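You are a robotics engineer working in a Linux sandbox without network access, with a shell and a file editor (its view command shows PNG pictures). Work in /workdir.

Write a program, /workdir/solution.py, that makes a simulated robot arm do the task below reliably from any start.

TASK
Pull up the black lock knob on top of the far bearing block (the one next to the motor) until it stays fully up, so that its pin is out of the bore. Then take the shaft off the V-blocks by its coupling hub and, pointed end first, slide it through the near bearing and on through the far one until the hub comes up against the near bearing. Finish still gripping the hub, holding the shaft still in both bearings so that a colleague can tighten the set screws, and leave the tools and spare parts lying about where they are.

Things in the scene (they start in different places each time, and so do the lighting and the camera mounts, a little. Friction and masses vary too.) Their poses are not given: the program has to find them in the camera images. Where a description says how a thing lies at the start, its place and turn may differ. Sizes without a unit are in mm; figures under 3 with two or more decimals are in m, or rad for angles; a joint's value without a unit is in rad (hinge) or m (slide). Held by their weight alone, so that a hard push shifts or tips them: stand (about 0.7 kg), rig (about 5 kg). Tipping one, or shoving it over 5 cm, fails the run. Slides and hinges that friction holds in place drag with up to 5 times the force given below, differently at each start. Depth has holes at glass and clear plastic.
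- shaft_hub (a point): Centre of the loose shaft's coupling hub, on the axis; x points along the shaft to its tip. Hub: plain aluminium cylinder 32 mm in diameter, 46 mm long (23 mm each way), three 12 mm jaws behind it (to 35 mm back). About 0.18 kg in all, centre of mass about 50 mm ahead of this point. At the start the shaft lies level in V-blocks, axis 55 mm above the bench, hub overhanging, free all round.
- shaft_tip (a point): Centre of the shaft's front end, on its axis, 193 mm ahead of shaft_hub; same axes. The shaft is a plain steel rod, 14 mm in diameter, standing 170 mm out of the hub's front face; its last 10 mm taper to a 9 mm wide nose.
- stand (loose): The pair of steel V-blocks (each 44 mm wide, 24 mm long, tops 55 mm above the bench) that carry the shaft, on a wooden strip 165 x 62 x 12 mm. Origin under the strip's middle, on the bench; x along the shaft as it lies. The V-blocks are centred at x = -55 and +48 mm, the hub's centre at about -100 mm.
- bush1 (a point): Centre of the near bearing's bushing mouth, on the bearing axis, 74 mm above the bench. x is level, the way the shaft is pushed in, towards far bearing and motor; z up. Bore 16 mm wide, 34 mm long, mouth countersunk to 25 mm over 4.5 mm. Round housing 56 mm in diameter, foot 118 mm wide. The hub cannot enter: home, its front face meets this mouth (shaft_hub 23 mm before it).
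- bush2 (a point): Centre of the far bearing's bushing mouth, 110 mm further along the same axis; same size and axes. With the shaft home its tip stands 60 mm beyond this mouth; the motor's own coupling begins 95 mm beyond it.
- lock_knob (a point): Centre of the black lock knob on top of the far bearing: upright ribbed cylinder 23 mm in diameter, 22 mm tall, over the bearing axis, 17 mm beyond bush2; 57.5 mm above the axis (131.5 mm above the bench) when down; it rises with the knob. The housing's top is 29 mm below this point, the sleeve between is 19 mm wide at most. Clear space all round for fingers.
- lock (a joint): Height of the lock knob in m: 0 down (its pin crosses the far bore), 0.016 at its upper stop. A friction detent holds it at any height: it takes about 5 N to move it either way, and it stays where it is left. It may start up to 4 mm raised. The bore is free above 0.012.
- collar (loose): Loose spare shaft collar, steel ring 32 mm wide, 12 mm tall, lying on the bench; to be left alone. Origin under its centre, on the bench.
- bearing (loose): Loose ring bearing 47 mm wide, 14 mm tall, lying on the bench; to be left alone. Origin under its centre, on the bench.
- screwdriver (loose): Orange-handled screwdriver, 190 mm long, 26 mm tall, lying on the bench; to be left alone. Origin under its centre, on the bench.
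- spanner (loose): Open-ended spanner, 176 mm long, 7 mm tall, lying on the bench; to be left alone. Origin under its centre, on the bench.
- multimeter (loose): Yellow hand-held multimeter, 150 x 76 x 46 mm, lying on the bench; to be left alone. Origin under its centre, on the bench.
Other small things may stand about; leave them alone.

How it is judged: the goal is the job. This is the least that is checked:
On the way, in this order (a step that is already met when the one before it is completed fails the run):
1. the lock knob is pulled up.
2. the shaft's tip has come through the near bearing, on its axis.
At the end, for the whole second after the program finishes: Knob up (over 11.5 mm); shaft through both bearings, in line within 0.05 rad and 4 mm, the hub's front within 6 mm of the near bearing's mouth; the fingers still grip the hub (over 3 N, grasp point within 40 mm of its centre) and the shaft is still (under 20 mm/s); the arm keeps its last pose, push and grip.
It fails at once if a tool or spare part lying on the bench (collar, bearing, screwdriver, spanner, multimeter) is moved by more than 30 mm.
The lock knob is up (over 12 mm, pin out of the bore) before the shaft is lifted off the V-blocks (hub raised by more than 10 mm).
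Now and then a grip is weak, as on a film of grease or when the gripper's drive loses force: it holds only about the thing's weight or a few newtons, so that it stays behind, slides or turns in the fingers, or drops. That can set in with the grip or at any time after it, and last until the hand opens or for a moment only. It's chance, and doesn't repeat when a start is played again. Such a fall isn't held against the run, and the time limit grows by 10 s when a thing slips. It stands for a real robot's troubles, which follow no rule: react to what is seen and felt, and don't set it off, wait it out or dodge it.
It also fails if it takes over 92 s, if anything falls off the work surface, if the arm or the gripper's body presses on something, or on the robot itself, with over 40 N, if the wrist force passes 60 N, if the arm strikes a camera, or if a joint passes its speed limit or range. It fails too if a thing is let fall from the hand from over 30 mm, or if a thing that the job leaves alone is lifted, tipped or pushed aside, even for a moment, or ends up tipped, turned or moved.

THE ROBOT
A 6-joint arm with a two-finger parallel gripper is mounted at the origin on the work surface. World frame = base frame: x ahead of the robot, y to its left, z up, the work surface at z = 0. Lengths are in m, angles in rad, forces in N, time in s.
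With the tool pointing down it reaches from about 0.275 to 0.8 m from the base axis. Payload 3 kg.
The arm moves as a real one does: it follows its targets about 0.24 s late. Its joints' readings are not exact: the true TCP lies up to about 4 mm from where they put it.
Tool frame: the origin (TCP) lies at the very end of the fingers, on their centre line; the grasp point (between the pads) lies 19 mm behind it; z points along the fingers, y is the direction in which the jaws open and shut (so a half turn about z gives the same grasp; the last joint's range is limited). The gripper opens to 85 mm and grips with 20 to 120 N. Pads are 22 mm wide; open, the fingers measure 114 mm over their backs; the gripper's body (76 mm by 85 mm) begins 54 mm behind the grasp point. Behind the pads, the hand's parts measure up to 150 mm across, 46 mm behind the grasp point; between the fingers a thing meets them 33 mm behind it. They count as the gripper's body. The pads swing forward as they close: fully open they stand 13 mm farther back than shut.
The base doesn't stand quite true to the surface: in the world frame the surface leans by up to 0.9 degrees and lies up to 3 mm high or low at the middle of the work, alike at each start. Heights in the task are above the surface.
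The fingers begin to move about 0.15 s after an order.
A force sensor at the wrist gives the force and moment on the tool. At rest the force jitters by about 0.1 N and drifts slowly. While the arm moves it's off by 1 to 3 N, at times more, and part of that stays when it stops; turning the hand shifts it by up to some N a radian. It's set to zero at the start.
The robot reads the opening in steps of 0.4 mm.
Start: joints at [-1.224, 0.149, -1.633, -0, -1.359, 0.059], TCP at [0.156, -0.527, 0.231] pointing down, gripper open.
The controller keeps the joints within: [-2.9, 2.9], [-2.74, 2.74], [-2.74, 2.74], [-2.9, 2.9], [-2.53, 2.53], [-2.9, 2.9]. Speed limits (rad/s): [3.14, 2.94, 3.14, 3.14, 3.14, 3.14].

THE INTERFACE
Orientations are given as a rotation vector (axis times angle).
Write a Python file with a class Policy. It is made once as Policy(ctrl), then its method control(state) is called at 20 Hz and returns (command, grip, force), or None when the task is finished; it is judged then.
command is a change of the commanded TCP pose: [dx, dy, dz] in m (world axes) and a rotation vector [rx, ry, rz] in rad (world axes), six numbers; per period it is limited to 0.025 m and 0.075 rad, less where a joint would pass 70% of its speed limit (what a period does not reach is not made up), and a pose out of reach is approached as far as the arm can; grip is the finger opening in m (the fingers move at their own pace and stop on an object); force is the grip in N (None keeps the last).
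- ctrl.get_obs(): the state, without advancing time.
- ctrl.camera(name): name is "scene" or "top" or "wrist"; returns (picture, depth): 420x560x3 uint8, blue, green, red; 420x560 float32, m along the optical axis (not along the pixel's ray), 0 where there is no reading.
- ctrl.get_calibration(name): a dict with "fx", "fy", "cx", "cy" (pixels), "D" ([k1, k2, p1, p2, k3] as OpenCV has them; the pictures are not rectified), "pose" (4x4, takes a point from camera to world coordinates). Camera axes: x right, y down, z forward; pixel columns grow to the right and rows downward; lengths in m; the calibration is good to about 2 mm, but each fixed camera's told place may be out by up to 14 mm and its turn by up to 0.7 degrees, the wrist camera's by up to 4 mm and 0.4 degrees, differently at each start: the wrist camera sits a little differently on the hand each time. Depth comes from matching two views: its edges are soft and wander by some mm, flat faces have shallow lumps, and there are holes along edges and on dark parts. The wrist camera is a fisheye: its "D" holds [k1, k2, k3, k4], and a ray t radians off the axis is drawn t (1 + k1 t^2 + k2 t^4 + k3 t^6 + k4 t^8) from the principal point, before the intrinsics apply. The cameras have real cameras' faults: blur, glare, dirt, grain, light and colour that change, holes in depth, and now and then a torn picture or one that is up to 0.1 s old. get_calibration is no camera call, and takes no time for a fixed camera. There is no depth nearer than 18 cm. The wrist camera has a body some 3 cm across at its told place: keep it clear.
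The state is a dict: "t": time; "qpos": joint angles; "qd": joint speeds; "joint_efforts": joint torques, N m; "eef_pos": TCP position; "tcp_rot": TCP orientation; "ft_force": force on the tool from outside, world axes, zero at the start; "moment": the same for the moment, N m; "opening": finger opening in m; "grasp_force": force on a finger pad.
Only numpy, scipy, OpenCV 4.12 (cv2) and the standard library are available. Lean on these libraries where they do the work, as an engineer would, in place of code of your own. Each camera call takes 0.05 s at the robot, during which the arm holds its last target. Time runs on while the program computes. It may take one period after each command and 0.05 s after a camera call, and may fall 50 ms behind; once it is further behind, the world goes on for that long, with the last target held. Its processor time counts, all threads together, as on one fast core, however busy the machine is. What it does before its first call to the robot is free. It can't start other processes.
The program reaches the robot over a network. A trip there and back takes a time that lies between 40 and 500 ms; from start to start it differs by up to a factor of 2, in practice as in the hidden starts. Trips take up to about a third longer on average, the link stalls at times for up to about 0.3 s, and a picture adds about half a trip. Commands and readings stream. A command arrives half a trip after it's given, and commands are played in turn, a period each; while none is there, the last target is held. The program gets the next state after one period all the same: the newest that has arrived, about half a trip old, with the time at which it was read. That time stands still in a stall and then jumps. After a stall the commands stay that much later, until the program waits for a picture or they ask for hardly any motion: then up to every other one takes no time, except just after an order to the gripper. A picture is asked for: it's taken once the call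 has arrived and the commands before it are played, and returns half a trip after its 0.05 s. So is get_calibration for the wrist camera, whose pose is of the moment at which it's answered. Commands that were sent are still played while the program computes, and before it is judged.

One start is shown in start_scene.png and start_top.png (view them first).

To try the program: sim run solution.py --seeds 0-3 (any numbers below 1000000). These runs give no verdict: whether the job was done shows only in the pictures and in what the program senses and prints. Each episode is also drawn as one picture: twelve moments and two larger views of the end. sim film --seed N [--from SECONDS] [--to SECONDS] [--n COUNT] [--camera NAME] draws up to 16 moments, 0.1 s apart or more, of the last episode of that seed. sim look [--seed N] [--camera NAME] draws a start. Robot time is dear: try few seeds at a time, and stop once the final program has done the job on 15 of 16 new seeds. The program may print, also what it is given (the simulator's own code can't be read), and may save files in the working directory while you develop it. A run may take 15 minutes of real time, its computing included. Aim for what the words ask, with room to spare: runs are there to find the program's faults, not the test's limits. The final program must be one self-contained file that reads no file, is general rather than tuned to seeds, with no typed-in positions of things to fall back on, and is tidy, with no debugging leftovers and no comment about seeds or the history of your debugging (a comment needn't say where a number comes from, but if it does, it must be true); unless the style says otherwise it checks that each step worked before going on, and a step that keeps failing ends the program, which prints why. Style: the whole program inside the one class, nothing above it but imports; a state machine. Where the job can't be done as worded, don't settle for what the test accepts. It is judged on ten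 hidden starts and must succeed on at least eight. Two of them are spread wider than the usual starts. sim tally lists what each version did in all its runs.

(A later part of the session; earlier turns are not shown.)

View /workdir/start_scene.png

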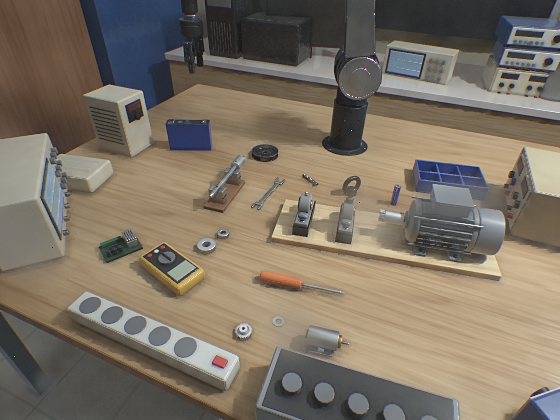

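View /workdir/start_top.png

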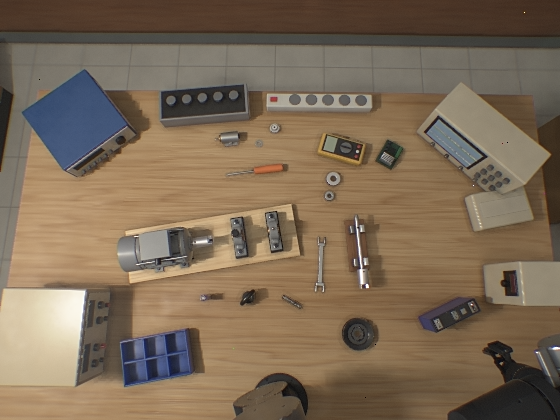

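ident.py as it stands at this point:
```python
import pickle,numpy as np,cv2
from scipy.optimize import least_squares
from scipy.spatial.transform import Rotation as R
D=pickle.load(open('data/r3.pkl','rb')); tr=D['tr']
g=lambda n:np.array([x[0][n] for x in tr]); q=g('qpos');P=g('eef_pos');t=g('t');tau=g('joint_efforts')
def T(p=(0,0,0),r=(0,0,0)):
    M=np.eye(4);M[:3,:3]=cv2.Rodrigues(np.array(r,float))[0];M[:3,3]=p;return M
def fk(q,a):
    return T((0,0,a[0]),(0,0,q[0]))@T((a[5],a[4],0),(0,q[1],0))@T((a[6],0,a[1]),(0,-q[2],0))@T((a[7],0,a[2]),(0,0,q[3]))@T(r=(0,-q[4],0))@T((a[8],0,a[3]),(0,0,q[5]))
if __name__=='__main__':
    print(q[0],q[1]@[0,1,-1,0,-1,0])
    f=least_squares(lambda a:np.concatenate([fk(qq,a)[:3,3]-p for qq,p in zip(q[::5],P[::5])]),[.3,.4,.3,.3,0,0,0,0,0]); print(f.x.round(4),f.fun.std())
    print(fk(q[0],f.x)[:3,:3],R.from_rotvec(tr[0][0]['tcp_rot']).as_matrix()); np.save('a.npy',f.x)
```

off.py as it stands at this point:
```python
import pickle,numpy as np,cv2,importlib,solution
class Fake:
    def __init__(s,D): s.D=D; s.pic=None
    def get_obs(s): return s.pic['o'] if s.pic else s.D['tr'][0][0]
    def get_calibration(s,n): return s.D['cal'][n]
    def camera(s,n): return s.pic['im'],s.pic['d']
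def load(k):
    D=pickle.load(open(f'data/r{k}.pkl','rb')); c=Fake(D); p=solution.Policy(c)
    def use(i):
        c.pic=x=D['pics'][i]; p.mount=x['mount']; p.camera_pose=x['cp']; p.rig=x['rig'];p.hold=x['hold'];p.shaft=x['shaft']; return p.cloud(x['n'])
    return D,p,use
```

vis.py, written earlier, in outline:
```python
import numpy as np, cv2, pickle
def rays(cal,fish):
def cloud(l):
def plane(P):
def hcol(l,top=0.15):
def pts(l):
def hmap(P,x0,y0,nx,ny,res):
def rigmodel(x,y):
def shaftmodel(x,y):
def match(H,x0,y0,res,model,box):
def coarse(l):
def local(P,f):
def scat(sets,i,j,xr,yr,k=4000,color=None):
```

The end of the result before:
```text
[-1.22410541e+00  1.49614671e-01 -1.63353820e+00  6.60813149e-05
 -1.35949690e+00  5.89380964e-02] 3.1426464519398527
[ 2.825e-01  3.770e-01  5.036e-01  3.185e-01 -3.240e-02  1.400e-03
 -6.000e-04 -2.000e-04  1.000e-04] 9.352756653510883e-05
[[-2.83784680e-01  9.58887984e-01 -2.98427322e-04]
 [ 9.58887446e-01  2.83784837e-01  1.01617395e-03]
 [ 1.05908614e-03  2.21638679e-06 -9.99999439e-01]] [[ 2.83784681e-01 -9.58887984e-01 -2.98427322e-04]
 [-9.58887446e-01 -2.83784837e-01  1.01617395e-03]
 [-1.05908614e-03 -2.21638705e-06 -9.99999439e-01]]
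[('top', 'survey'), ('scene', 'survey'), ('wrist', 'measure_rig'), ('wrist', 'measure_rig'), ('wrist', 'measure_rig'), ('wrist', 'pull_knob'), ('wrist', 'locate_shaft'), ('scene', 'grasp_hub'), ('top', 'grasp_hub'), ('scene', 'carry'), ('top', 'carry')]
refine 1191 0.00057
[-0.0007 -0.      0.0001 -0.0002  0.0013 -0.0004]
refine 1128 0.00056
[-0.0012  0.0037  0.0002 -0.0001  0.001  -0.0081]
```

```bash
cd /workdir; cat > ident2.py <<'E'
from ident import *
a=np.load('a.npy'); FL=T(r=(0,0,np.pi))
def err(qq,M):
    X=fk(qq,a)@FL; return np.r_[(X-M)[:3,3],R.from_matrix(X[:3,:3]@M[:3,:3].T).as_rotvec()]
qc=[];c=q[0]
for x in tr:
    c=least_squares(err,c,args=(x[1],),method='lm').x; qc.append(c)
qc=np.array(qc); np.save('qc.npy',qc)
qd=g('qd');F=g('ft_force');M=g('moment')
np.set_printoptions(linewidth=220,suppress=True,precision=2)
for i in range(len(t)):
    if 10.5<t[i]<14.8 and i%2==0 or 26.5<t[i]<28.5 and i%2==0: print(f'{t[i]:.2f}',(qc[i]-q[i])*1e3,tau[i],qd[i]*1e3,F[i])
E
python3 ident2.py
```

```text
10.61 [ 0.93  0.97  0.   -1.12  0.57  1.35] [ 12.21 -10.53   7.92  -4.22   2.21   0.8 ] [-0.18  1.73 -1.22  0.61  2.55 -0.16] [-0.67  1.86  0.04]
10.69 [ 0.92  0.89  0.04 -1.11  0.4   1.37] [ 12.25 -10.53   7.85  -4.14   2.22   0.76] [ 0.16  1.08 -0.72  0.38  1.46  0.14] [-0.76  1.65  0.06]
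10.81 [ 0.9   0.73  0.15 -1.12  0.38  1.39] [ 12.28 -10.59   7.94  -4.24   2.27   0.77] [-0.19  1.23 -0.28  1.22  2.13 -0.05] [-0.9   1.62 -0.04]
10.89 [ 0.9   0.74  0.2  -1.12  0.26  1.35] [ 12.27 -10.51   7.83  -4.25   2.22   0.85] [-0.67  0.56  1.02  0.21  0.05 -0.11] [-0.71  1.84  0.  ]
11.02 [ 0.93  0.83  0.24 -1.16  0.72  1.37] [ 12.26 -10.38   7.97  -4.25   2.32   0.79] [ 1.43  0.05 -0.65 -0.72  1.   -1.  ] [-9.72  0.35 10.38]
11.11 [ 0.89  0.83  0.2  -1.13  0.78  1.37] [ 12.18 -10.4    8.09  -4.19   2.18   0.84] [ 0.6  -0.13  0.07  0.24  0.52 -0.15] [-9.53  0.4  10.53]
11.22 [ 0.86  0.85  0.25 -1.19  0.74  1.39] [ 12.26 -10.3    7.96  -4.32   2.3    0.81] [0.06 0.38 0.18 0.14 1.18 0.52] [-9.54  0.34 10.75]
11.31 [ 0.87  0.78  0.23 -1.13  0.73  1.4 ] [ 12.19 -10.41   8.01  -4.29   2.24   0.82] [-0.3   0.02 -0.64  0.18 -0.53 -0.18] [-9.65  0.24 10.38]
11.38 [ 0.86  0.72  0.33 -1.13  0.53  1.38] [ 12.22 -10.35   8.03  -4.21   2.29   0.76] [-0.5   0.71 -0.34 -0.29  0.32  0.35] [-9.32  0.27 10.5 ]
11.52 [ 0.93  0.26  0.71 -1.14 -0.33  1.37] [ 12.13 -10.34   8.    -4.28   2.31   0.74] [ 0.3   0.14 -0.52  0.6   1.5  -0.24] [-9.57  0.17 10.6 ]
11.62 [ 0.95 -0.7   1.43 -1.13 -1.95  1.34] [ 12.27 -10.43   7.9   -4.33   2.25   0.86] [-0.52 -0.3   0.58  0.29 -0.67  0.07] [-9.76  0.3  10.31]
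11.70 [ 0.92 -1.82  2.37 -1.1  -4.11  1.35] [ 12.23 -10.63   8.1   -4.26   2.24   0.75] [ 0.02  0.19 -0.26  0.54  0.74 -0.25] [-9.67  0.06 10.53]
11.81 [ 0.95 -3.04  3.29 -1.15 -6.22  1.35] [ 12.21 -12.16   8.69  -4.26   1.95   0.77] [ 0.25 -0.24  1.15 -0.08 -1.58 -0.1 ] [-9.74  0.24 10.28]
11.89 [ 0.96 -4.16  4.24 -1.08 -8.38  1.34] [ 12.28 -14.5    9.53  -4.32   1.64   0.78] [-0.37  0.39  0.25  0.31 -0.3  -0.03] [-9.39  0.15 10.38]
12.02 [  1.01  -5.4    5.25  -1.09 -10.53   1.34] [ 12.33 -19.53  11.47  -4.27   0.6    0.78] [-0.1   0.69 -0.65 -0.39  1.18 -0.45] [-9.63  0.22 10.51]
12.12 [  1.06  -6.55   6.19  -1.06 -12.55   1.3 ] [ 12.38 -24.25  13.38  -4.19  -0.18   0.74] [-0.13  0.17  0.34  0.52 -8.21 -0.54] [-8.74  0.52 10.01]
12.19 [  1.05  -7.68   7.14  -1.05 -14.41   1.33] [ 12.43 -28.11  15.09  -4.3   -0.89   0.76] [ 0.62  0.17  0.41  0.88 -2.02 -1.11] [-5.95  1.53  8.77]
12.32 [  1.09  -8.86   8.16  -1.02 -16.21   1.35] [ 12.55 -34.67  17.79  -4.23  -1.91   0.67] [-0.53 -0.33  0.26 -0.2  -2.92 -0.2 ] [-2.2   2.79  7.1 ]
12.38 [  1.11 -10.06   9.14  -1.01 -18.09   1.3 ] [ 12.49 -38.13  19.29  -4.21  -2.68   0.83] [ 0.25  0.37  0.75 -1.09 -3.02 -0.35] [-0.24  3.29  6.13]
12.51 [  1.13 -11.19  10.05  -1.03 -19.96   1.31] [ 12.59 -44.73  22.3   -4.26  -3.84   0.72] [-0.22 -0.16  0.35  0.31 -2.15  0.35] [3.02 4.61 5.05]
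12.62 [  1.1  -12.31  11.08  -1.01 -21.68   1.27] [ 12.66 -54.7   26.5   -4.14  -5.66   0.75] [-0.52  0.08 -0.33 -0.03  0.21 -0.45] [7.55 6.19 3.35]
12.72 [  1.2  -13.4   11.66  -1.01 -22.24   1.29] [ 12.75 -59.96  28.    -4.15  -5.72   0.77] [  0.62  -0.03   0.47   0.36 -25.52   0.09] [ 7.33  5.8  -5.  ]
12.81 [  1.18 -14.09  12.28  -1.04 -21.09   1.29] [ 12.77 -64.71  30.12  -4.14  -5.47   0.78] [  0.4   -0.65  -0.02   0.19 -23.18   0.09] [ 7.32  6.03 -5.52]
12.89 [  1.21 -13.96  12.67  -1.05 -18.97   1.26] [ 12.84 -64.68  32.1   -4.2   -4.78   0.69] [  0.4   -6.76   0.4   -0.74 -43.11  -0.15] [  5.85   4.74 -12.31]
13.02 [  1.19 -12.85  12.68  -1.06 -15.85   1.22] [ 12.92 -64.5   34.96  -4.15  -4.83   0.69] [  0.05 -10.49   0.69   0.72 -14.1   -0.34] [  5.61   4.41 -12.2 ]
13.11 [  1.2  -11.98  11.97  -1.03 -14.04   1.23] [ 12.95 -64.31  33.19  -4.21  -4.59   0.79] [  0.63  -8.81  13.41   0.19 -25.72  -0.41] [  4.64   5.02 -12.17]
13.22 [  1.19 -11.13  10.96  -1.04 -12.02   1.24] [ 12.92 -63.91  33.26  -4.12  -4.44   0.72] [ -0.21  -6.33   5.7    0.84 -11.71   0.17] [  4.42   4.49 -11.89]
13.29 [  1.18 -10.77  10.69  -1.09 -11.39   1.24] [ 12.93 -64.    33.35  -4.19  -4.44   0.75] [-0.08 -4.39  2.74 -0.52 -7.22  0.45] [  4.21   5.12 -12.16]
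13.42 [  1.18 -10.48  10.39  -1.07 -10.8    1.2 ] [ 13.   -64.15  33.44  -4.19  -4.5    0.74] [ 0.59 -1.67  0.95  0.34 -3.06 -0.63] [  4.23   4.98 -12.16]
13.51 [  1.17 -10.3   10.31  -1.07 -10.57   1.22] [ 13.   -64.15  33.45  -4.11  -4.49   0.69] [-0.62 -0.96  0.58  0.52 -2.43  0.32] [  4.21   5.2  -11.84]
13.57 [  1.22 -10.3   10.28  -1.08 -10.45   1.25] [ 12.9  -64.24  33.36  -4.13  -4.52   0.74] [ 0.52  0.03  1.36  0.6  -1.32 -0.12] [  4.19   5.14 -12.13]
13.71 [  1.17 -10.27  10.21  -1.08 -10.41   1.2 ] [ 13.04 -64.2   33.4   -4.14  -4.49   0.85] [ 0.11 -0.27 -1.25  0.27  0.05  0.78] [  4.32   5.06 -12.21]
13.82 [  1.19 -10.24  10.2   -1.11 -10.4    1.22] [ 13.04 -64.12  33.37  -4.08  -4.52   0.78] [-0.22 -1.13  0.42  0.05 -0.24 -0.16] [  4.38   5.25 -12.29]
13.90 [  1.17 -10.25  10.19  -1.09 -10.31   1.21] [ 12.99 -64.16  33.5   -4.13  -4.51   0.75] [-0.52 -0.36 -1.07 -0.04  1.82 -0.34] [  4.35   5.31 -12.2 ]
14.02 [  1.2  -10.24  10.18  -1.09 -10.32   1.24] [ 13.02 -64.18  33.51  -4.18  -4.53   0.84] [ 0.59  0.39 -0.95 -0.41 -0.02 -0.02] [  4.37   5.14 -12.43]
14.10 [  1.2  -10.22  10.19  -0.99  -9.98   1.24] [ 13.01 -64.13  33.46  -4.09  -4.2    0.73] [ -3.51  -9.57   2.92  -2.02 -24.69  -0.23] [-0.1   2.57 -3.7 ]
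14.21 [ 1.19 -7.79  7.74 -0.97 -3.4   1.25] [ 13.27 -60.25  31.73  -4.08  -1.77   0.78] [ -0.35 -37.17  36.97  -0.38 -27.66   0.05] [-1.    1.63  0.5 ]
14.30 [ 1.19 -4.28  4.42 -0.96 -2.71  1.28] [ 13.56 -55.93  29.79  -4.08  -2.39   0.8 ] [  0.12 -35.12  30.08  -0.53  -4.98   0.58] [-0.84  1.53  0.11]
14.41 [  1.41  -9.63  10.13  -0.92 -17.72   1.21] [ 13.9  -55.12  30.    -3.95  -2.27   0.73] [  0.3  -17.59  11.67  -0.77 -11.1   -0.07] [-1.1   1.91  0.02]
14.52 [  1.72 -23.81  26.56  -0.74 -49.55   1.17] [ 14.09 -56.14  30.63  -3.93  -2.35   0.7 ] [-0.12 -5.97  4.74 -0.28 -4.85  0.24] [-1.18  1.86 -0.13]
14.60 [  2.1  -37.32  45.06  -0.66 -81.9    1.02] [ 14.46 -58.21  31.27  -3.95  -2.42   0.65] [  0.58  -5.69   6.26  -0.39 -12.08  -0.15] [-0.75  1.89 -0.34]
14.70 [  2.26 -42.14  53.48  -0.57 -94.59   1.02] [ 14.91 -64.81  34.09  -3.88  -2.95   0.7 ] [ -0.71 -32.78  36.53   0.28 -79.49  -0.62] [-0.42  1.66 -0.61]
26.96 [ 3.67 -1.69 -4.37 -0.89  2.92  4.22] [ 12.25 -15.89   8.29  -3.19   2.28   0.77] [ 0.75 -0.18 -0.34  0.45  0.41  0.07] [-0.81  1.36 -2.13]
27.06 [ 6.51 -3.47 -7.   -0.93  3.77  7.07] [ 12.27 -15.91   8.2   -3.17   2.16   0.8 ] [-0.29  0.16 -0.59  0.1   0.39  0.59] [-0.76  1.63 -2.04]
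27.17 [ 9.21 -5.24 -9.36 -0.98  4.5   9.68] [ 12.87 -17.93   7.74  -3.05   2.18   0.76] [ 4.5   0.31 -4.95 -0.23  2.72  5.47] [-0.77  1.29 -1.93]
27.27 [ 11.07  -6.96 -11.01  -1.05   4.96  11.43] [ 13.04 -23.65   7.74  -3.04   2.17   0.75] [ 14.62  -0.47 -15.     0.61   3.34  14.6 ] [-0.9   1.46 -2.24]
27.36 [ 12.19  -8.67 -11.91  -1.06   5.29  12.59] [ 12.88 -31.62   7.9   -2.91   2.24   0.71] [ 21.58  -0.27 -20.71   1.08   7.51  20.08] [-0.99  1.48 -2.11]
27.46 [ 12.69 -10.39 -12.26  -1.15   5.42  13.19] [ 12.68 -43.41   8.04  -2.9    2.16   0.71] [ 25.07   0.01 -23.78   0.48   7.18  23.32] [-1.16  1.36 -2.46]
27.57 [ 12.66 -12.06 -12.19  -1.19   5.39  13.34] [ 12.51 -59.54   8.12  -2.89   2.17   0.76] [ 25.98   0.38 -23.8    0.38   8.53  25.28] [-1.1   1.61 -2.12]
27.63 [ 13.82 -13.72 -13.12  -1.2    5.69  14.51] [ 12.48 -69.22   8.12  -2.92   2.23   0.78] [ 25.61  -4.44 -25.85   1.35   6.59  25.46] [-0.65  1.52 -2.48]
27.74 [ 13.89 -12.63 -12.9   -1.27   5.7   14.56] [ 12.68 -66.06   8.33  -2.96   2.25   0.79] [ 26.39 -38.63 -22.41   0.37   6.73  27.22] [-1.22  1.51 -1.87]
27.86 [ 13.6   -9.76 -12.71  -1.3    5.54  14.25] [ 12.65 -62.73   7.87  -2.92   2.27   0.76] [ 27.45 -35.44 -22.9    0.22   7.    27.01] [-0.71  1.74 -2.09]
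27.97 [ 13.43  -8.17 -12.46  -1.31   5.41  14.08] [ 12.65 -62.62   7.92  -2.93   2.17   0.77] [ 28.49 -25.06 -25.86   0.25   8.73  27.59] [-0.89  1.76 -2.15]
28.05 [ 13.96  -7.95 -12.72  -1.36   5.49  14.65] [ 12.57 -63.08   8.03  -2.9    2.2    0.76] [ 27.59 -19.82 -25.42   0.29   8.38  28.18] [-0.47  1.55 -2.2 ]
28.16 [ 13.79  -7.48 -12.39  -1.44   5.41  14.48] [ 12.59 -63.28   8.02  -3.02   2.22   0.78] [ 28.36 -17.55 -23.87  -0.29   9.24  28.67] [-0.76  1.77 -2.24]
28.27 [ 13.6   -7.2  -12.08  -1.44   5.3   14.23] [ 12.68 -63.27   8.05  -3.14   2.19   0.78] [ 28.92 -17.22 -25.22  -0.55   8.58  28.27] [-0.87  1.27 -2.02]
28.35 [ 14.09  -7.36 -12.39  -1.47   5.41  14.72] [ 12.7  -63.23   8.03  -3.18   2.11   0.79] [ 28.9  -17.17 -24.31   0.48   8.38  28.45] [-0.46  1.36 -2.09]
28.43 [ 14.88  -7.61 -12.84  -1.52   5.65  15.85] [ 12.7  -63.2    8.12  -3.16   2.3    0.93] [ 27.97 -15.78 -25.14  -0.05   3.91  24.08] [-1.67  0.57 -1.99]
```

```bash
cd /workdir; python3 -c "
from off import *
from vis import scat,stack
D,p,use=load(3)
o=[]
for i in (7,9):
  S=[]
  for j in (i,i+1):
    P=use(j); L=p.apply(np.linalg.inv(p.tool()@p.hold),P); S.append(L[(abs(L[:,1])<.03)&(abs(L[:,2])<.04)])
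  o+=[scat(S,0,2,(-.06,.26),(-.04,.04)),scat(S,0,1,(-.06,.26),(-.03,.03))]
cv2.imwrite('m.png',stack(o))
"; python3 plot.py 3 20 29 m2.png
```

View /workdir/m.png

View /workdir/m2.png

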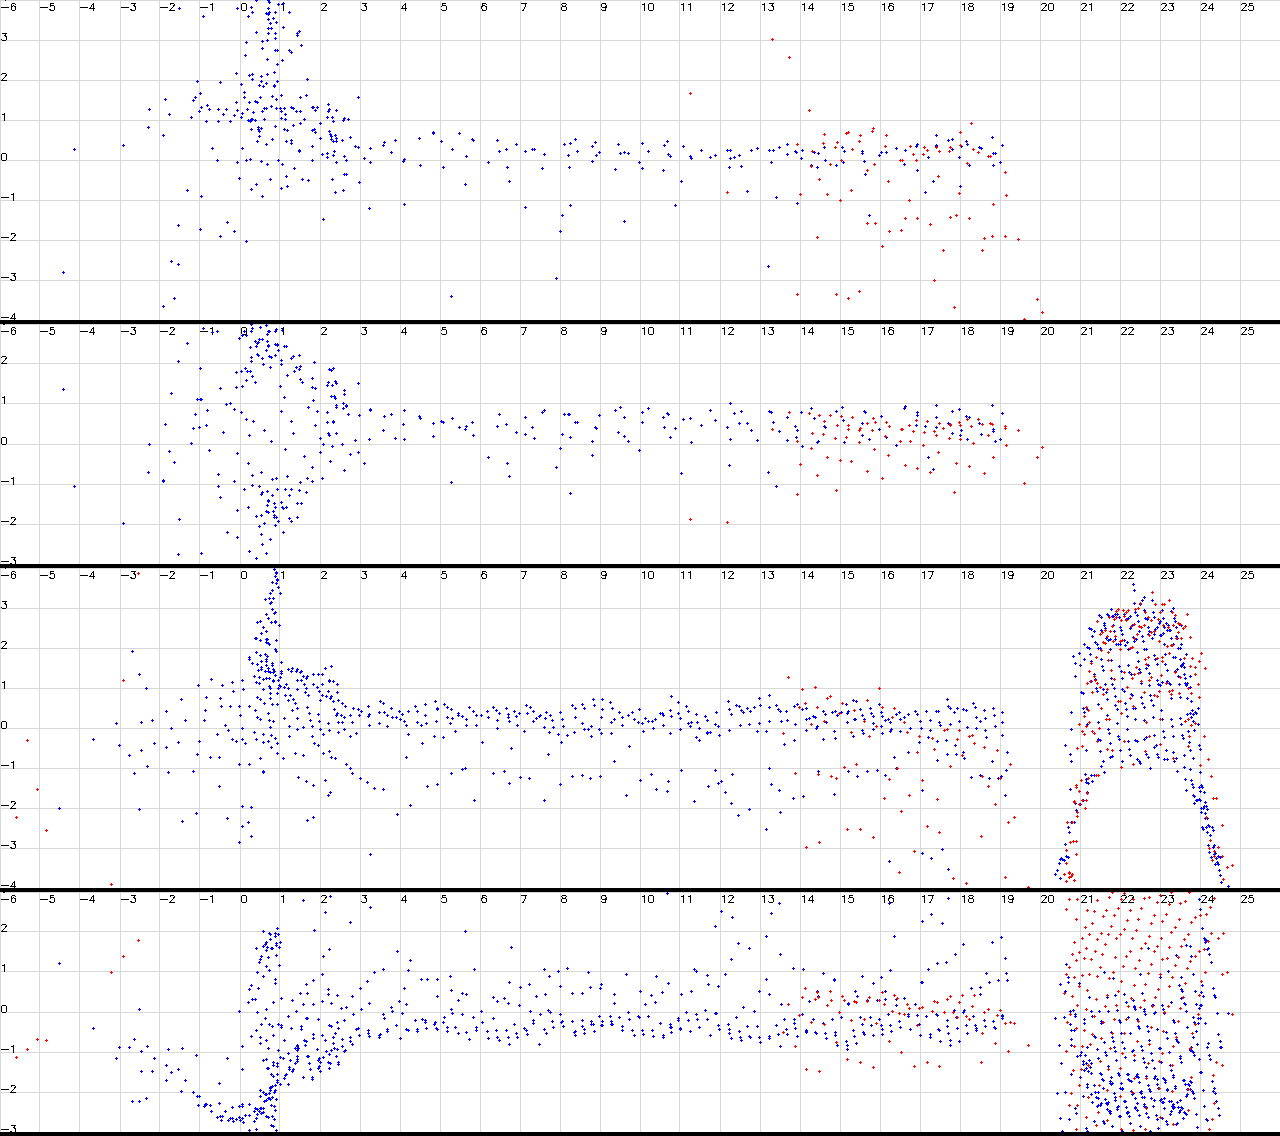

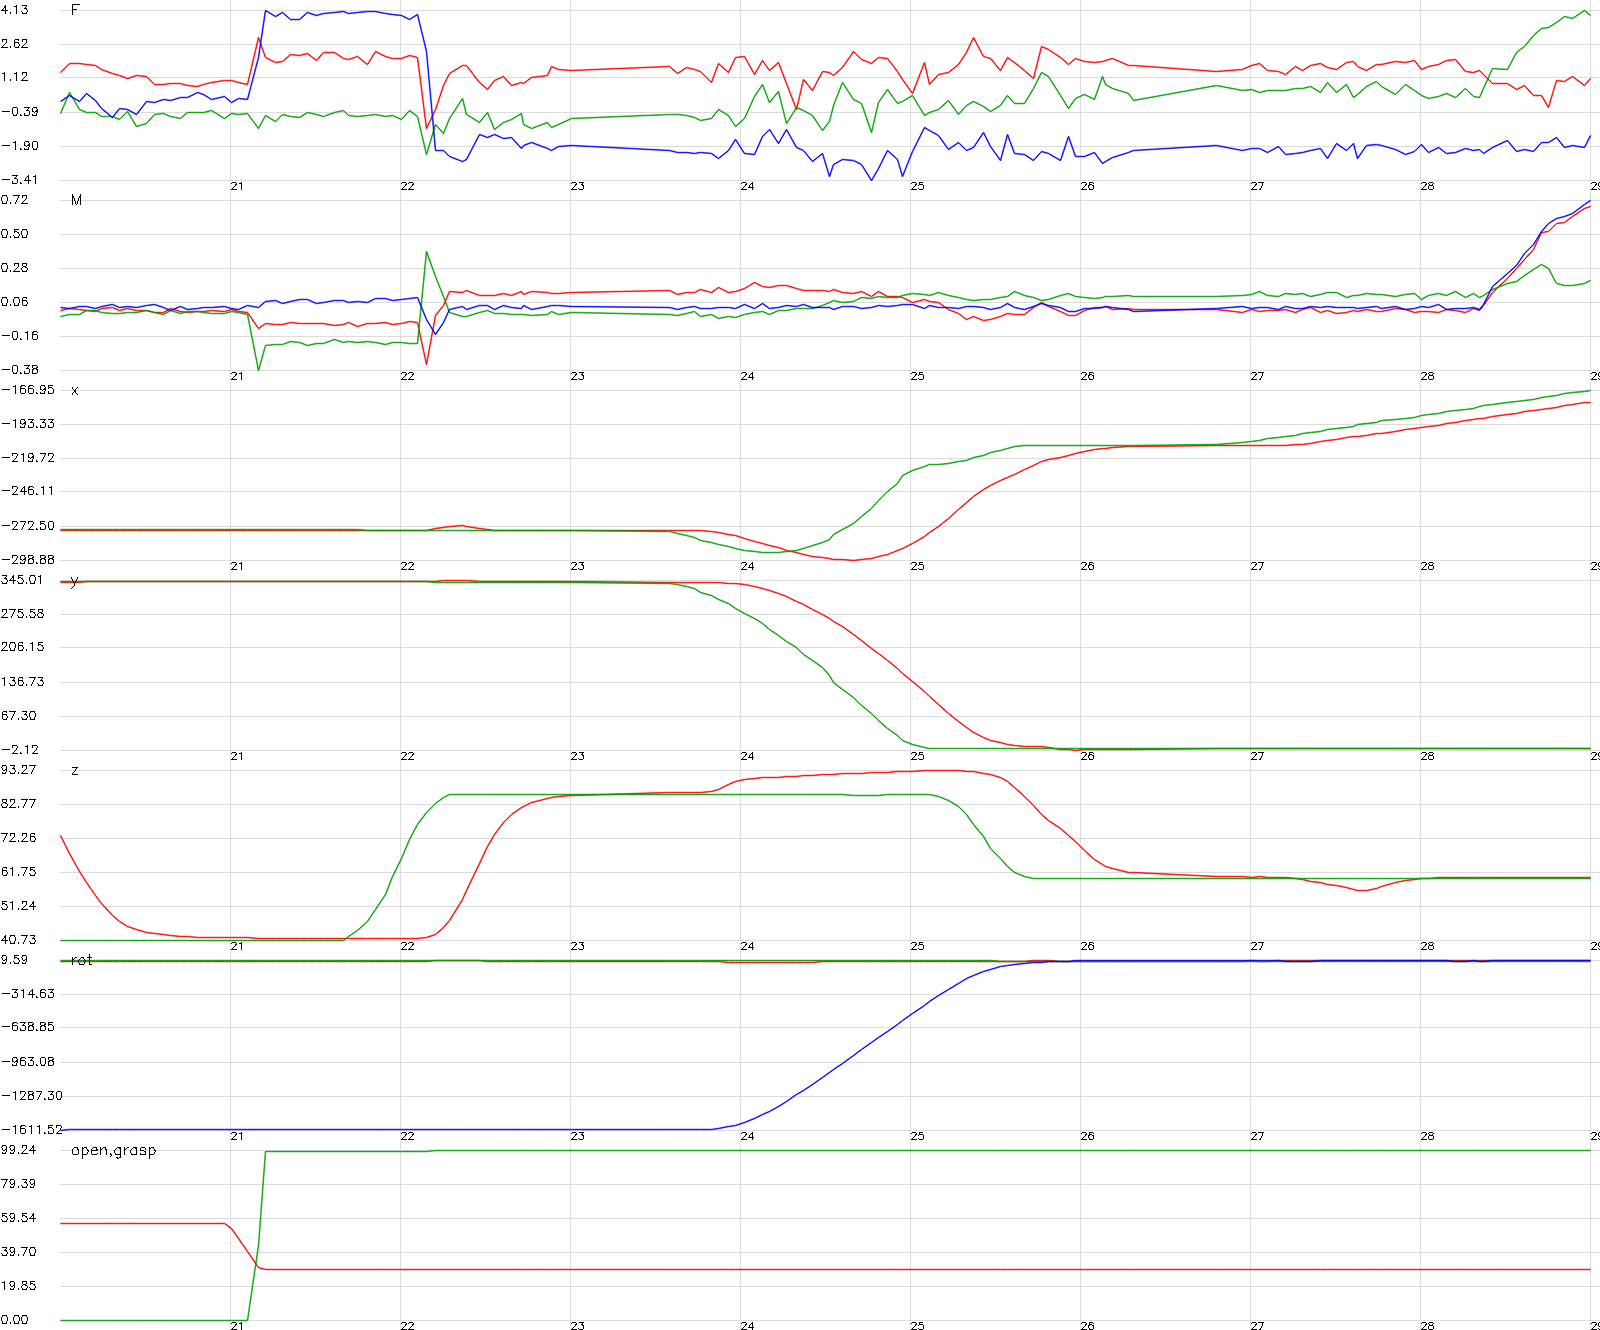

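```bash
cd /workdir; cat > ident3.py <<'E'
from ident import *
qc=np.load('qc.npy');F=g('ft_force')@D['keep']['rig'][:3,:3]
np.set_printoptions(linewidth=220,suppress=True,precision=1)
for i in range(len(t)):
    if (20.7<t[i]<22.3 or 31<t[i]<45) and i%4==0: print(f'{t[i]:.2f}',(qc[i-9]-q[i])*1e3,tau[i],F[i])
E
python3 ident3.py
```

```text
20.81 [ 0.9  1.9 -0.5 -0.9  1.3  1.5] [-11.7   3.6   5.4  -4.2   2.3  -0.7] [ 0.7 -0.4  0.5]
21.01 [ 0.9  1.5 -0.4 -0.9  0.9  1.5] [-11.7   3.8   5.3  -4.2   2.3  -0.8] [ 1.  -0.5  0. ]
21.21 [ 0.9  1.3 -0.4 -0.9  0.8  1.5] [-11.7   4.    5.5  -4.1   2.3  -0.8] [ 2.  -0.5  4.1]
21.41 [ 0.9  1.3 -0.3 -0.9  0.8  1.6] [-11.7   4.4   5.6  -4.2   2.3  -0.8] [ 2.1 -0.6  3.7]
21.62 [ 0.9  1.4 -0.3 -0.9  0.8  1.6] [-11.7   4.7   5.5  -4.1   2.3  -0.8] [ 2.2 -0.4  4. ]
21.81 [ 0.9  1.4 -0.3 -0.9  0.8  1.5] [-11.8   5.2   5.4  -4.2   2.2  -0.7] [ 1.7 -0.5  4. ]
22.01 [ 0.9  1.3 -0.4 -0.9  0.8  1.6] [-11.8  -2.2   6.2  -4.2   1.5  -0.8] [ 2.  -0.7  3.9]
22.21 [ 1.  -1.5  1.1 -0.9  0.5  1.3] [-11.8 -57.7  18.9  -4.2  -4.   -0.8] [-0.3 -1.  -2.1]
31.06 [ 1.3  0.1 -1.  -1.   2.7  1.9] [ 13.8 -62.7  10.6  -2.7   4.1   1.6] [ 0.4  6.9 -1.8]
31.27 [ 1.   0.2 -0.8 -1.1  2.7  1.7] [ 13.8 -62.7  10.6  -2.8   4.2   1.7] [ 0.2  6.7 -1.4]
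31.45 [ 1.5  0.  -1.1 -1.1  2.9  2.2] [ 13.8 -62.6  10.7  -2.8   4.2   1.6] [ 0.1  7.6 -1.4]
31.67 [ 1.1  0.2 -0.7 -1.3  2.9  1.7] [ 14.  -62.5  10.9  -3.    4.3   1.7] [ 0.2  7.3 -2. ]
31.86 [ 1.3  0.1 -0.7 -1.3  3.1  2. ] [ 13.9 -62.5  10.9  -3.    4.5   1.7] [ 0.1  8.1 -1.3]
32.07 [ 1.1  0.2 -0.6 -1.4  3.2  1.7] [ 13.9 -62.4  11.   -3.    4.4   1.7] [ 0.   7.7 -1.7]
32.26 [ 1.4  0.2 -0.6 -1.5  3.3  2. ] [ 14.  -62.3  11.1  -3.1   4.5   1.7] [ 0.   8.3 -1.5]
32.44 [ 1.9  0.  -0.8 -1.6  3.5  2.6] [ 14.  -62.3  11.2  -3.2   4.5   1.8] [ 0.3  8.2 -1.4]
32.66 [ 1.4  0.2 -0.5 -1.6  3.5  1.9] [ 14.1 -62.2  11.1  -3.3   4.7   1.7] [-0.1  8.1 -1.3]
32.86 [ 1.4  0.2 -0.5 -1.7  3.5  1.8] [ 14.1 -62.1  11.2  -3.4   4.6   1.7] [-0.2  8.3 -1. ]
33.06 [ 1.5  0.3 -0.4 -1.9  3.5  1.7] [ 14.1 -62.   11.2  -3.4   4.5   1.7] [-0.1  8.6 -1.2]
33.27 [ 1.2  0.4 -0.3 -1.9  3.4  1.4] [ 14.1 -61.9  11.1  -3.5   4.6   1.6] [-0.2  7.8 -1.3]
33.45 [ 1.7  0.2 -0.5 -2.   3.5  1.9] [ 14.1 -61.8  11.1  -3.6   4.6   1.6] [ 0.1  8.  -1.3]
33.66 [ 1.4  0.3 -0.3 -2.1  3.4  1.5] [ 14.1 -61.7  11.2  -3.6   4.6   1.5] [ 0.3  8.1 -1.3]
33.86 [ 1.4  0.3 -0.3 -2.2  3.4  1.4] [ 14.  -61.7  11.3  -3.7   4.6   1.4] [ 0.4  8.1 -1.5]
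34.06 [ 1.4  0.4 -0.3 -2.3  3.5  1.3] [ 14.1 -61.5  11.1  -3.7   4.7   1.4] [-0.1  8.1 -1.1]
34.25 [ 1.9  0.3 -0.3 -2.2  3.4  1.5] [ 14.9 -61.4  11.   -3.5   4.6   1.4] [-3.4  8.2 -1.1]
34.45 [ 4.1  0.4 -0.9  1.6  1.3  1.8] [ 21.3 -61.2   9.6  -0.6   3.5   1.5] [-11.4   5.8  -1.9]
34.66 [ 6.   0.4 -1.7  2.6 -0.3  2.3] [ 22.  -59.8   8.4  -0.1   2.5   1.4] [-13.6   3.5  -1.7]
34.85 [ 5.6  0.6 -1.6  2.7 -0.5  1.6] [ 22.1 -59.9   8.4  -0.1   2.6   1.4] [-13.9   3.3  -2. ]
35.04 [ 5.1  0.8 -1.4  2.7 -0.6  0.9] [ 22.3 -60.    8.3  -0.1   2.5   1.3] [-13.9   3.2  -2. ]
35.27 [ 4.9  0.8 -1.3  2.6 -0.6  0.8] [ 22.2 -60.1   8.3  -0.    2.5   1.4] [-13.9   3.4  -1.8]
35.45 [ 4.9  0.8 -1.4  2.6 -0.6  0.7] [ 22.3 -60.    8.2  -0.    2.6   1.4] [-13.8   3.4  -1.8]
35.66 [ 4.8  0.9 -1.3  2.7 -0.7  0.4] [ 23.3 -60.2   8.2  -0.    2.6   1.4] [-14.9   3.7  -2. ]
35.86 [ 4.   1.1 -1.1  2.6 -0.5 -0.8] [ 23.4 -60.3   7.9  -0.    2.8   1.2] [-14.1   3.   -1.8]
36.05 [ 4.8  0.9 -1.4  2.6 -1.2 -0.2] [ 23.2 -60.1   7.9   0.    2.2   1.2] [-14.3   2.6  -1.9]
36.25 [ 5.2  0.9 -1.6  2.5 -1.4 -0.2] [ 23.3 -59.9   7.6  -0.2   2.2   1.1] [-14.1   2.3  -2. ]
36.46 [ 5.1  0.9 -1.6  2.4 -1.7 -0.6] [ 23.3 -59.8   7.4  -0.2   2.    1. ] [-14.6   1.4  -1.8]
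36.66 [ 5.1  0.9 -1.6  2.3 -1.7 -0.6] [ 23.2 -59.7   7.4  -0.3   2.    1. ] [-14.6   1.5  -2. ]
36.86 [ 5.1  0.9 -1.6  2.2 -1.7 -0.6] [ 23.2 -59.6   7.4  -0.4   2.    1. ] [-14.6   1.4  -2.4]
37.05 [ 5.8  0.8 -1.7  2.1 -1.7  0.1] [ 22.7 -59.5   7.5  -0.4   2.    0.9] [-14.3   1.2  -1.9]
37.27 [ 6.   0.8 -1.8  2.1 -1.7  0.4] [ 22.4 -59.4   7.5  -0.5   2.1   0.9] [-13.9   1.2  -2.2]
37.47 [ 5.4  0.9 -1.7  2.  -1.8 -0.2] [ 22.7 -59.5   7.5  -0.5   2.1   0.8] [-14.4   1.   -2.2]
37.65 [ 5.2  0.9 -1.6  2.1 -1.8 -0.5] [ 22.8 -59.4   7.5  -0.5   2.1   0.9] [-14.4   0.8  -2.3]
37.86 [ 5.1  0.9 -1.5  2.1 -1.8 -0.5] [ 22.9 -59.6   7.5  -0.5   2.1   0.9] [-14.1   0.7  -2.3]
38.07 [ 5.1  1.3 -1.1  2.  -1.9 -0.7] [ 22.6 -59.9   6.9  -0.5   2.2   0.9] [-13.5  -0.7  -3. ]
38.25 [ 5.   0.9 -1.7  2.  -2.7 -0.9] [ 22.6 -59.9   6.8  -0.4   1.4   0.8] [-13.7  -1.5  -3.1]
38.47 [ 4.9  0.9 -1.8  1.9 -3.5 -1. ] [ 22.4 -60.    6.5  -0.5   1.2   0.8] [-10.9  -2.6  -3.9]
38.67 [ 4.8  0.9 -2.   1.9 -3.9 -1.1] [ 21.2 -59.9   6.2  -0.5   0.9   0.8] [-8.9 -3.7 -4.2]
38.86 [ 3.9  0.8 -2.1  1.9 -3.4 -1.6] [ 19.6 -59.9   6.3  -0.5   1.2   0.6] [-9.5 -3.6 -4.3]
38.92 [ 3.6 -0.2 -3.5  1.9 -2.9 -1.8] [ 19.1 -59.9   6.2  -0.5   1.3   0.5] [-8.9 -3.7 -4.3]
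39.27 [ 3.4  0.5 -2.7  1.8 -4.1 -2. ] [ 19.  -59.3   6.1  -0.4   0.8   0.4] [-7.4 -4.2 -4.1]
39.45 [ 3.3 -0.3 -3.9  1.8 -3.9 -2. ] [ 18.9 -59.9   5.8  -0.5   0.7   0.5] [-6.7 -4.3 -4.2]
39.67 [ 3.2 -0.5 -4.2  1.8 -4.  -2.1] [ 18.8 -59.5   5.8  -0.5   0.6   0.5] [-5.4 -5.  -4.2]
39.85 [ 3.3  1.9 -0.9  1.7 -5.  -2.1] [ 18.8 -57.3   7.2  -0.4   0.6   0.5] [-5.2 -5.1 -4.6]
40.03 [ 3.5  6.1  5.1  1.8 -6.7 -1.9] [ 19.1 -45.2  15.3  -0.5   0.    0.4] [-5.2 -5.1 -4.3]
40.25 [ 3.6 10.  10.6  1.8 -8.3 -1.7] [ 19.6 -26.5  28.9  -0.5  -0.9   0.5] [-5.2 -5.  -4.4]
40.47 [ 3.7 11.1 10.2  1.8 -8.5 -1.5] [ 19.9 -15.7  31.3  -0.6  -1.6   0.6] [-5.2  0.3 -5.2]
40.67 [ 3.2 11.1  9.4  1.8 -8.5 -1.4] [ 18.  -13.   32.4  -0.5  -1.7   0.6] [-7.4  1.3 -6. ]
40.86 [ 3.  11.1  9.2  1.9 -8.4 -1.3] [ 18.1 -12.4  32.8  -0.4  -1.7   0.7] [-7.2  1.7 -6. ]
41.07 [ 3.  11.1  9.2  1.8 -8.4 -1.4] [ 18.2 -12.2  33.   -0.4  -1.8   0.6] [-7.1  1.6 -6.2]
41.25 [ 3.  11.1  9.1  1.9 -8.5 -1.3] [ 18.1 -12.1  32.9  -0.5  -1.8   0.6] [-7.   1.6 -6.1]
41.46 [ 3.  11.1  9.2  1.9 -8.4 -1.4] [ 18.1 -12.2  32.9  -0.5  -1.8   0.7] [-7.1  1.6 -6. ]
41.67 [ 3.  11.1  9.2  1.9 -8.5 -1.3] [ 18.1 -12.2  33.   -0.4  -1.8   0.6] [-6.9  1.7 -6.2]
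41.86 [ 3.  11.1  9.2  1.8 -8.4 -1.4] [ 18.2 -12.2  32.9  -0.4  -1.8   0.6] [-7.1  1.8 -6.4]
42.07 [ 3.  11.1  9.2  1.9 -8.4 -1.4] [ 18.1 -12.2  33.   -0.5  -1.9   0.6] [-6.9  1.6 -6.4]
42.26 [ 3.  11.1  9.2  1.9 -8.4 -1.4] [ 18.2 -12.1  32.9  -0.5  -1.8   0.7] [-7.   1.6 -6.1]
42.46 [ 3.  11.1  9.1  1.9 -8.5 -1.4] [ 18.1 -12.1  32.9  -0.5  -1.9   0.7] [-7.   1.6 -6.1]
42.66 [ 3.  11.1  9.1  1.9 -8.4 -1.4] [ 18.2 -12.2  32.9  -0.5  -1.8   0.7] [-6.9  1.7 -6.2]
```

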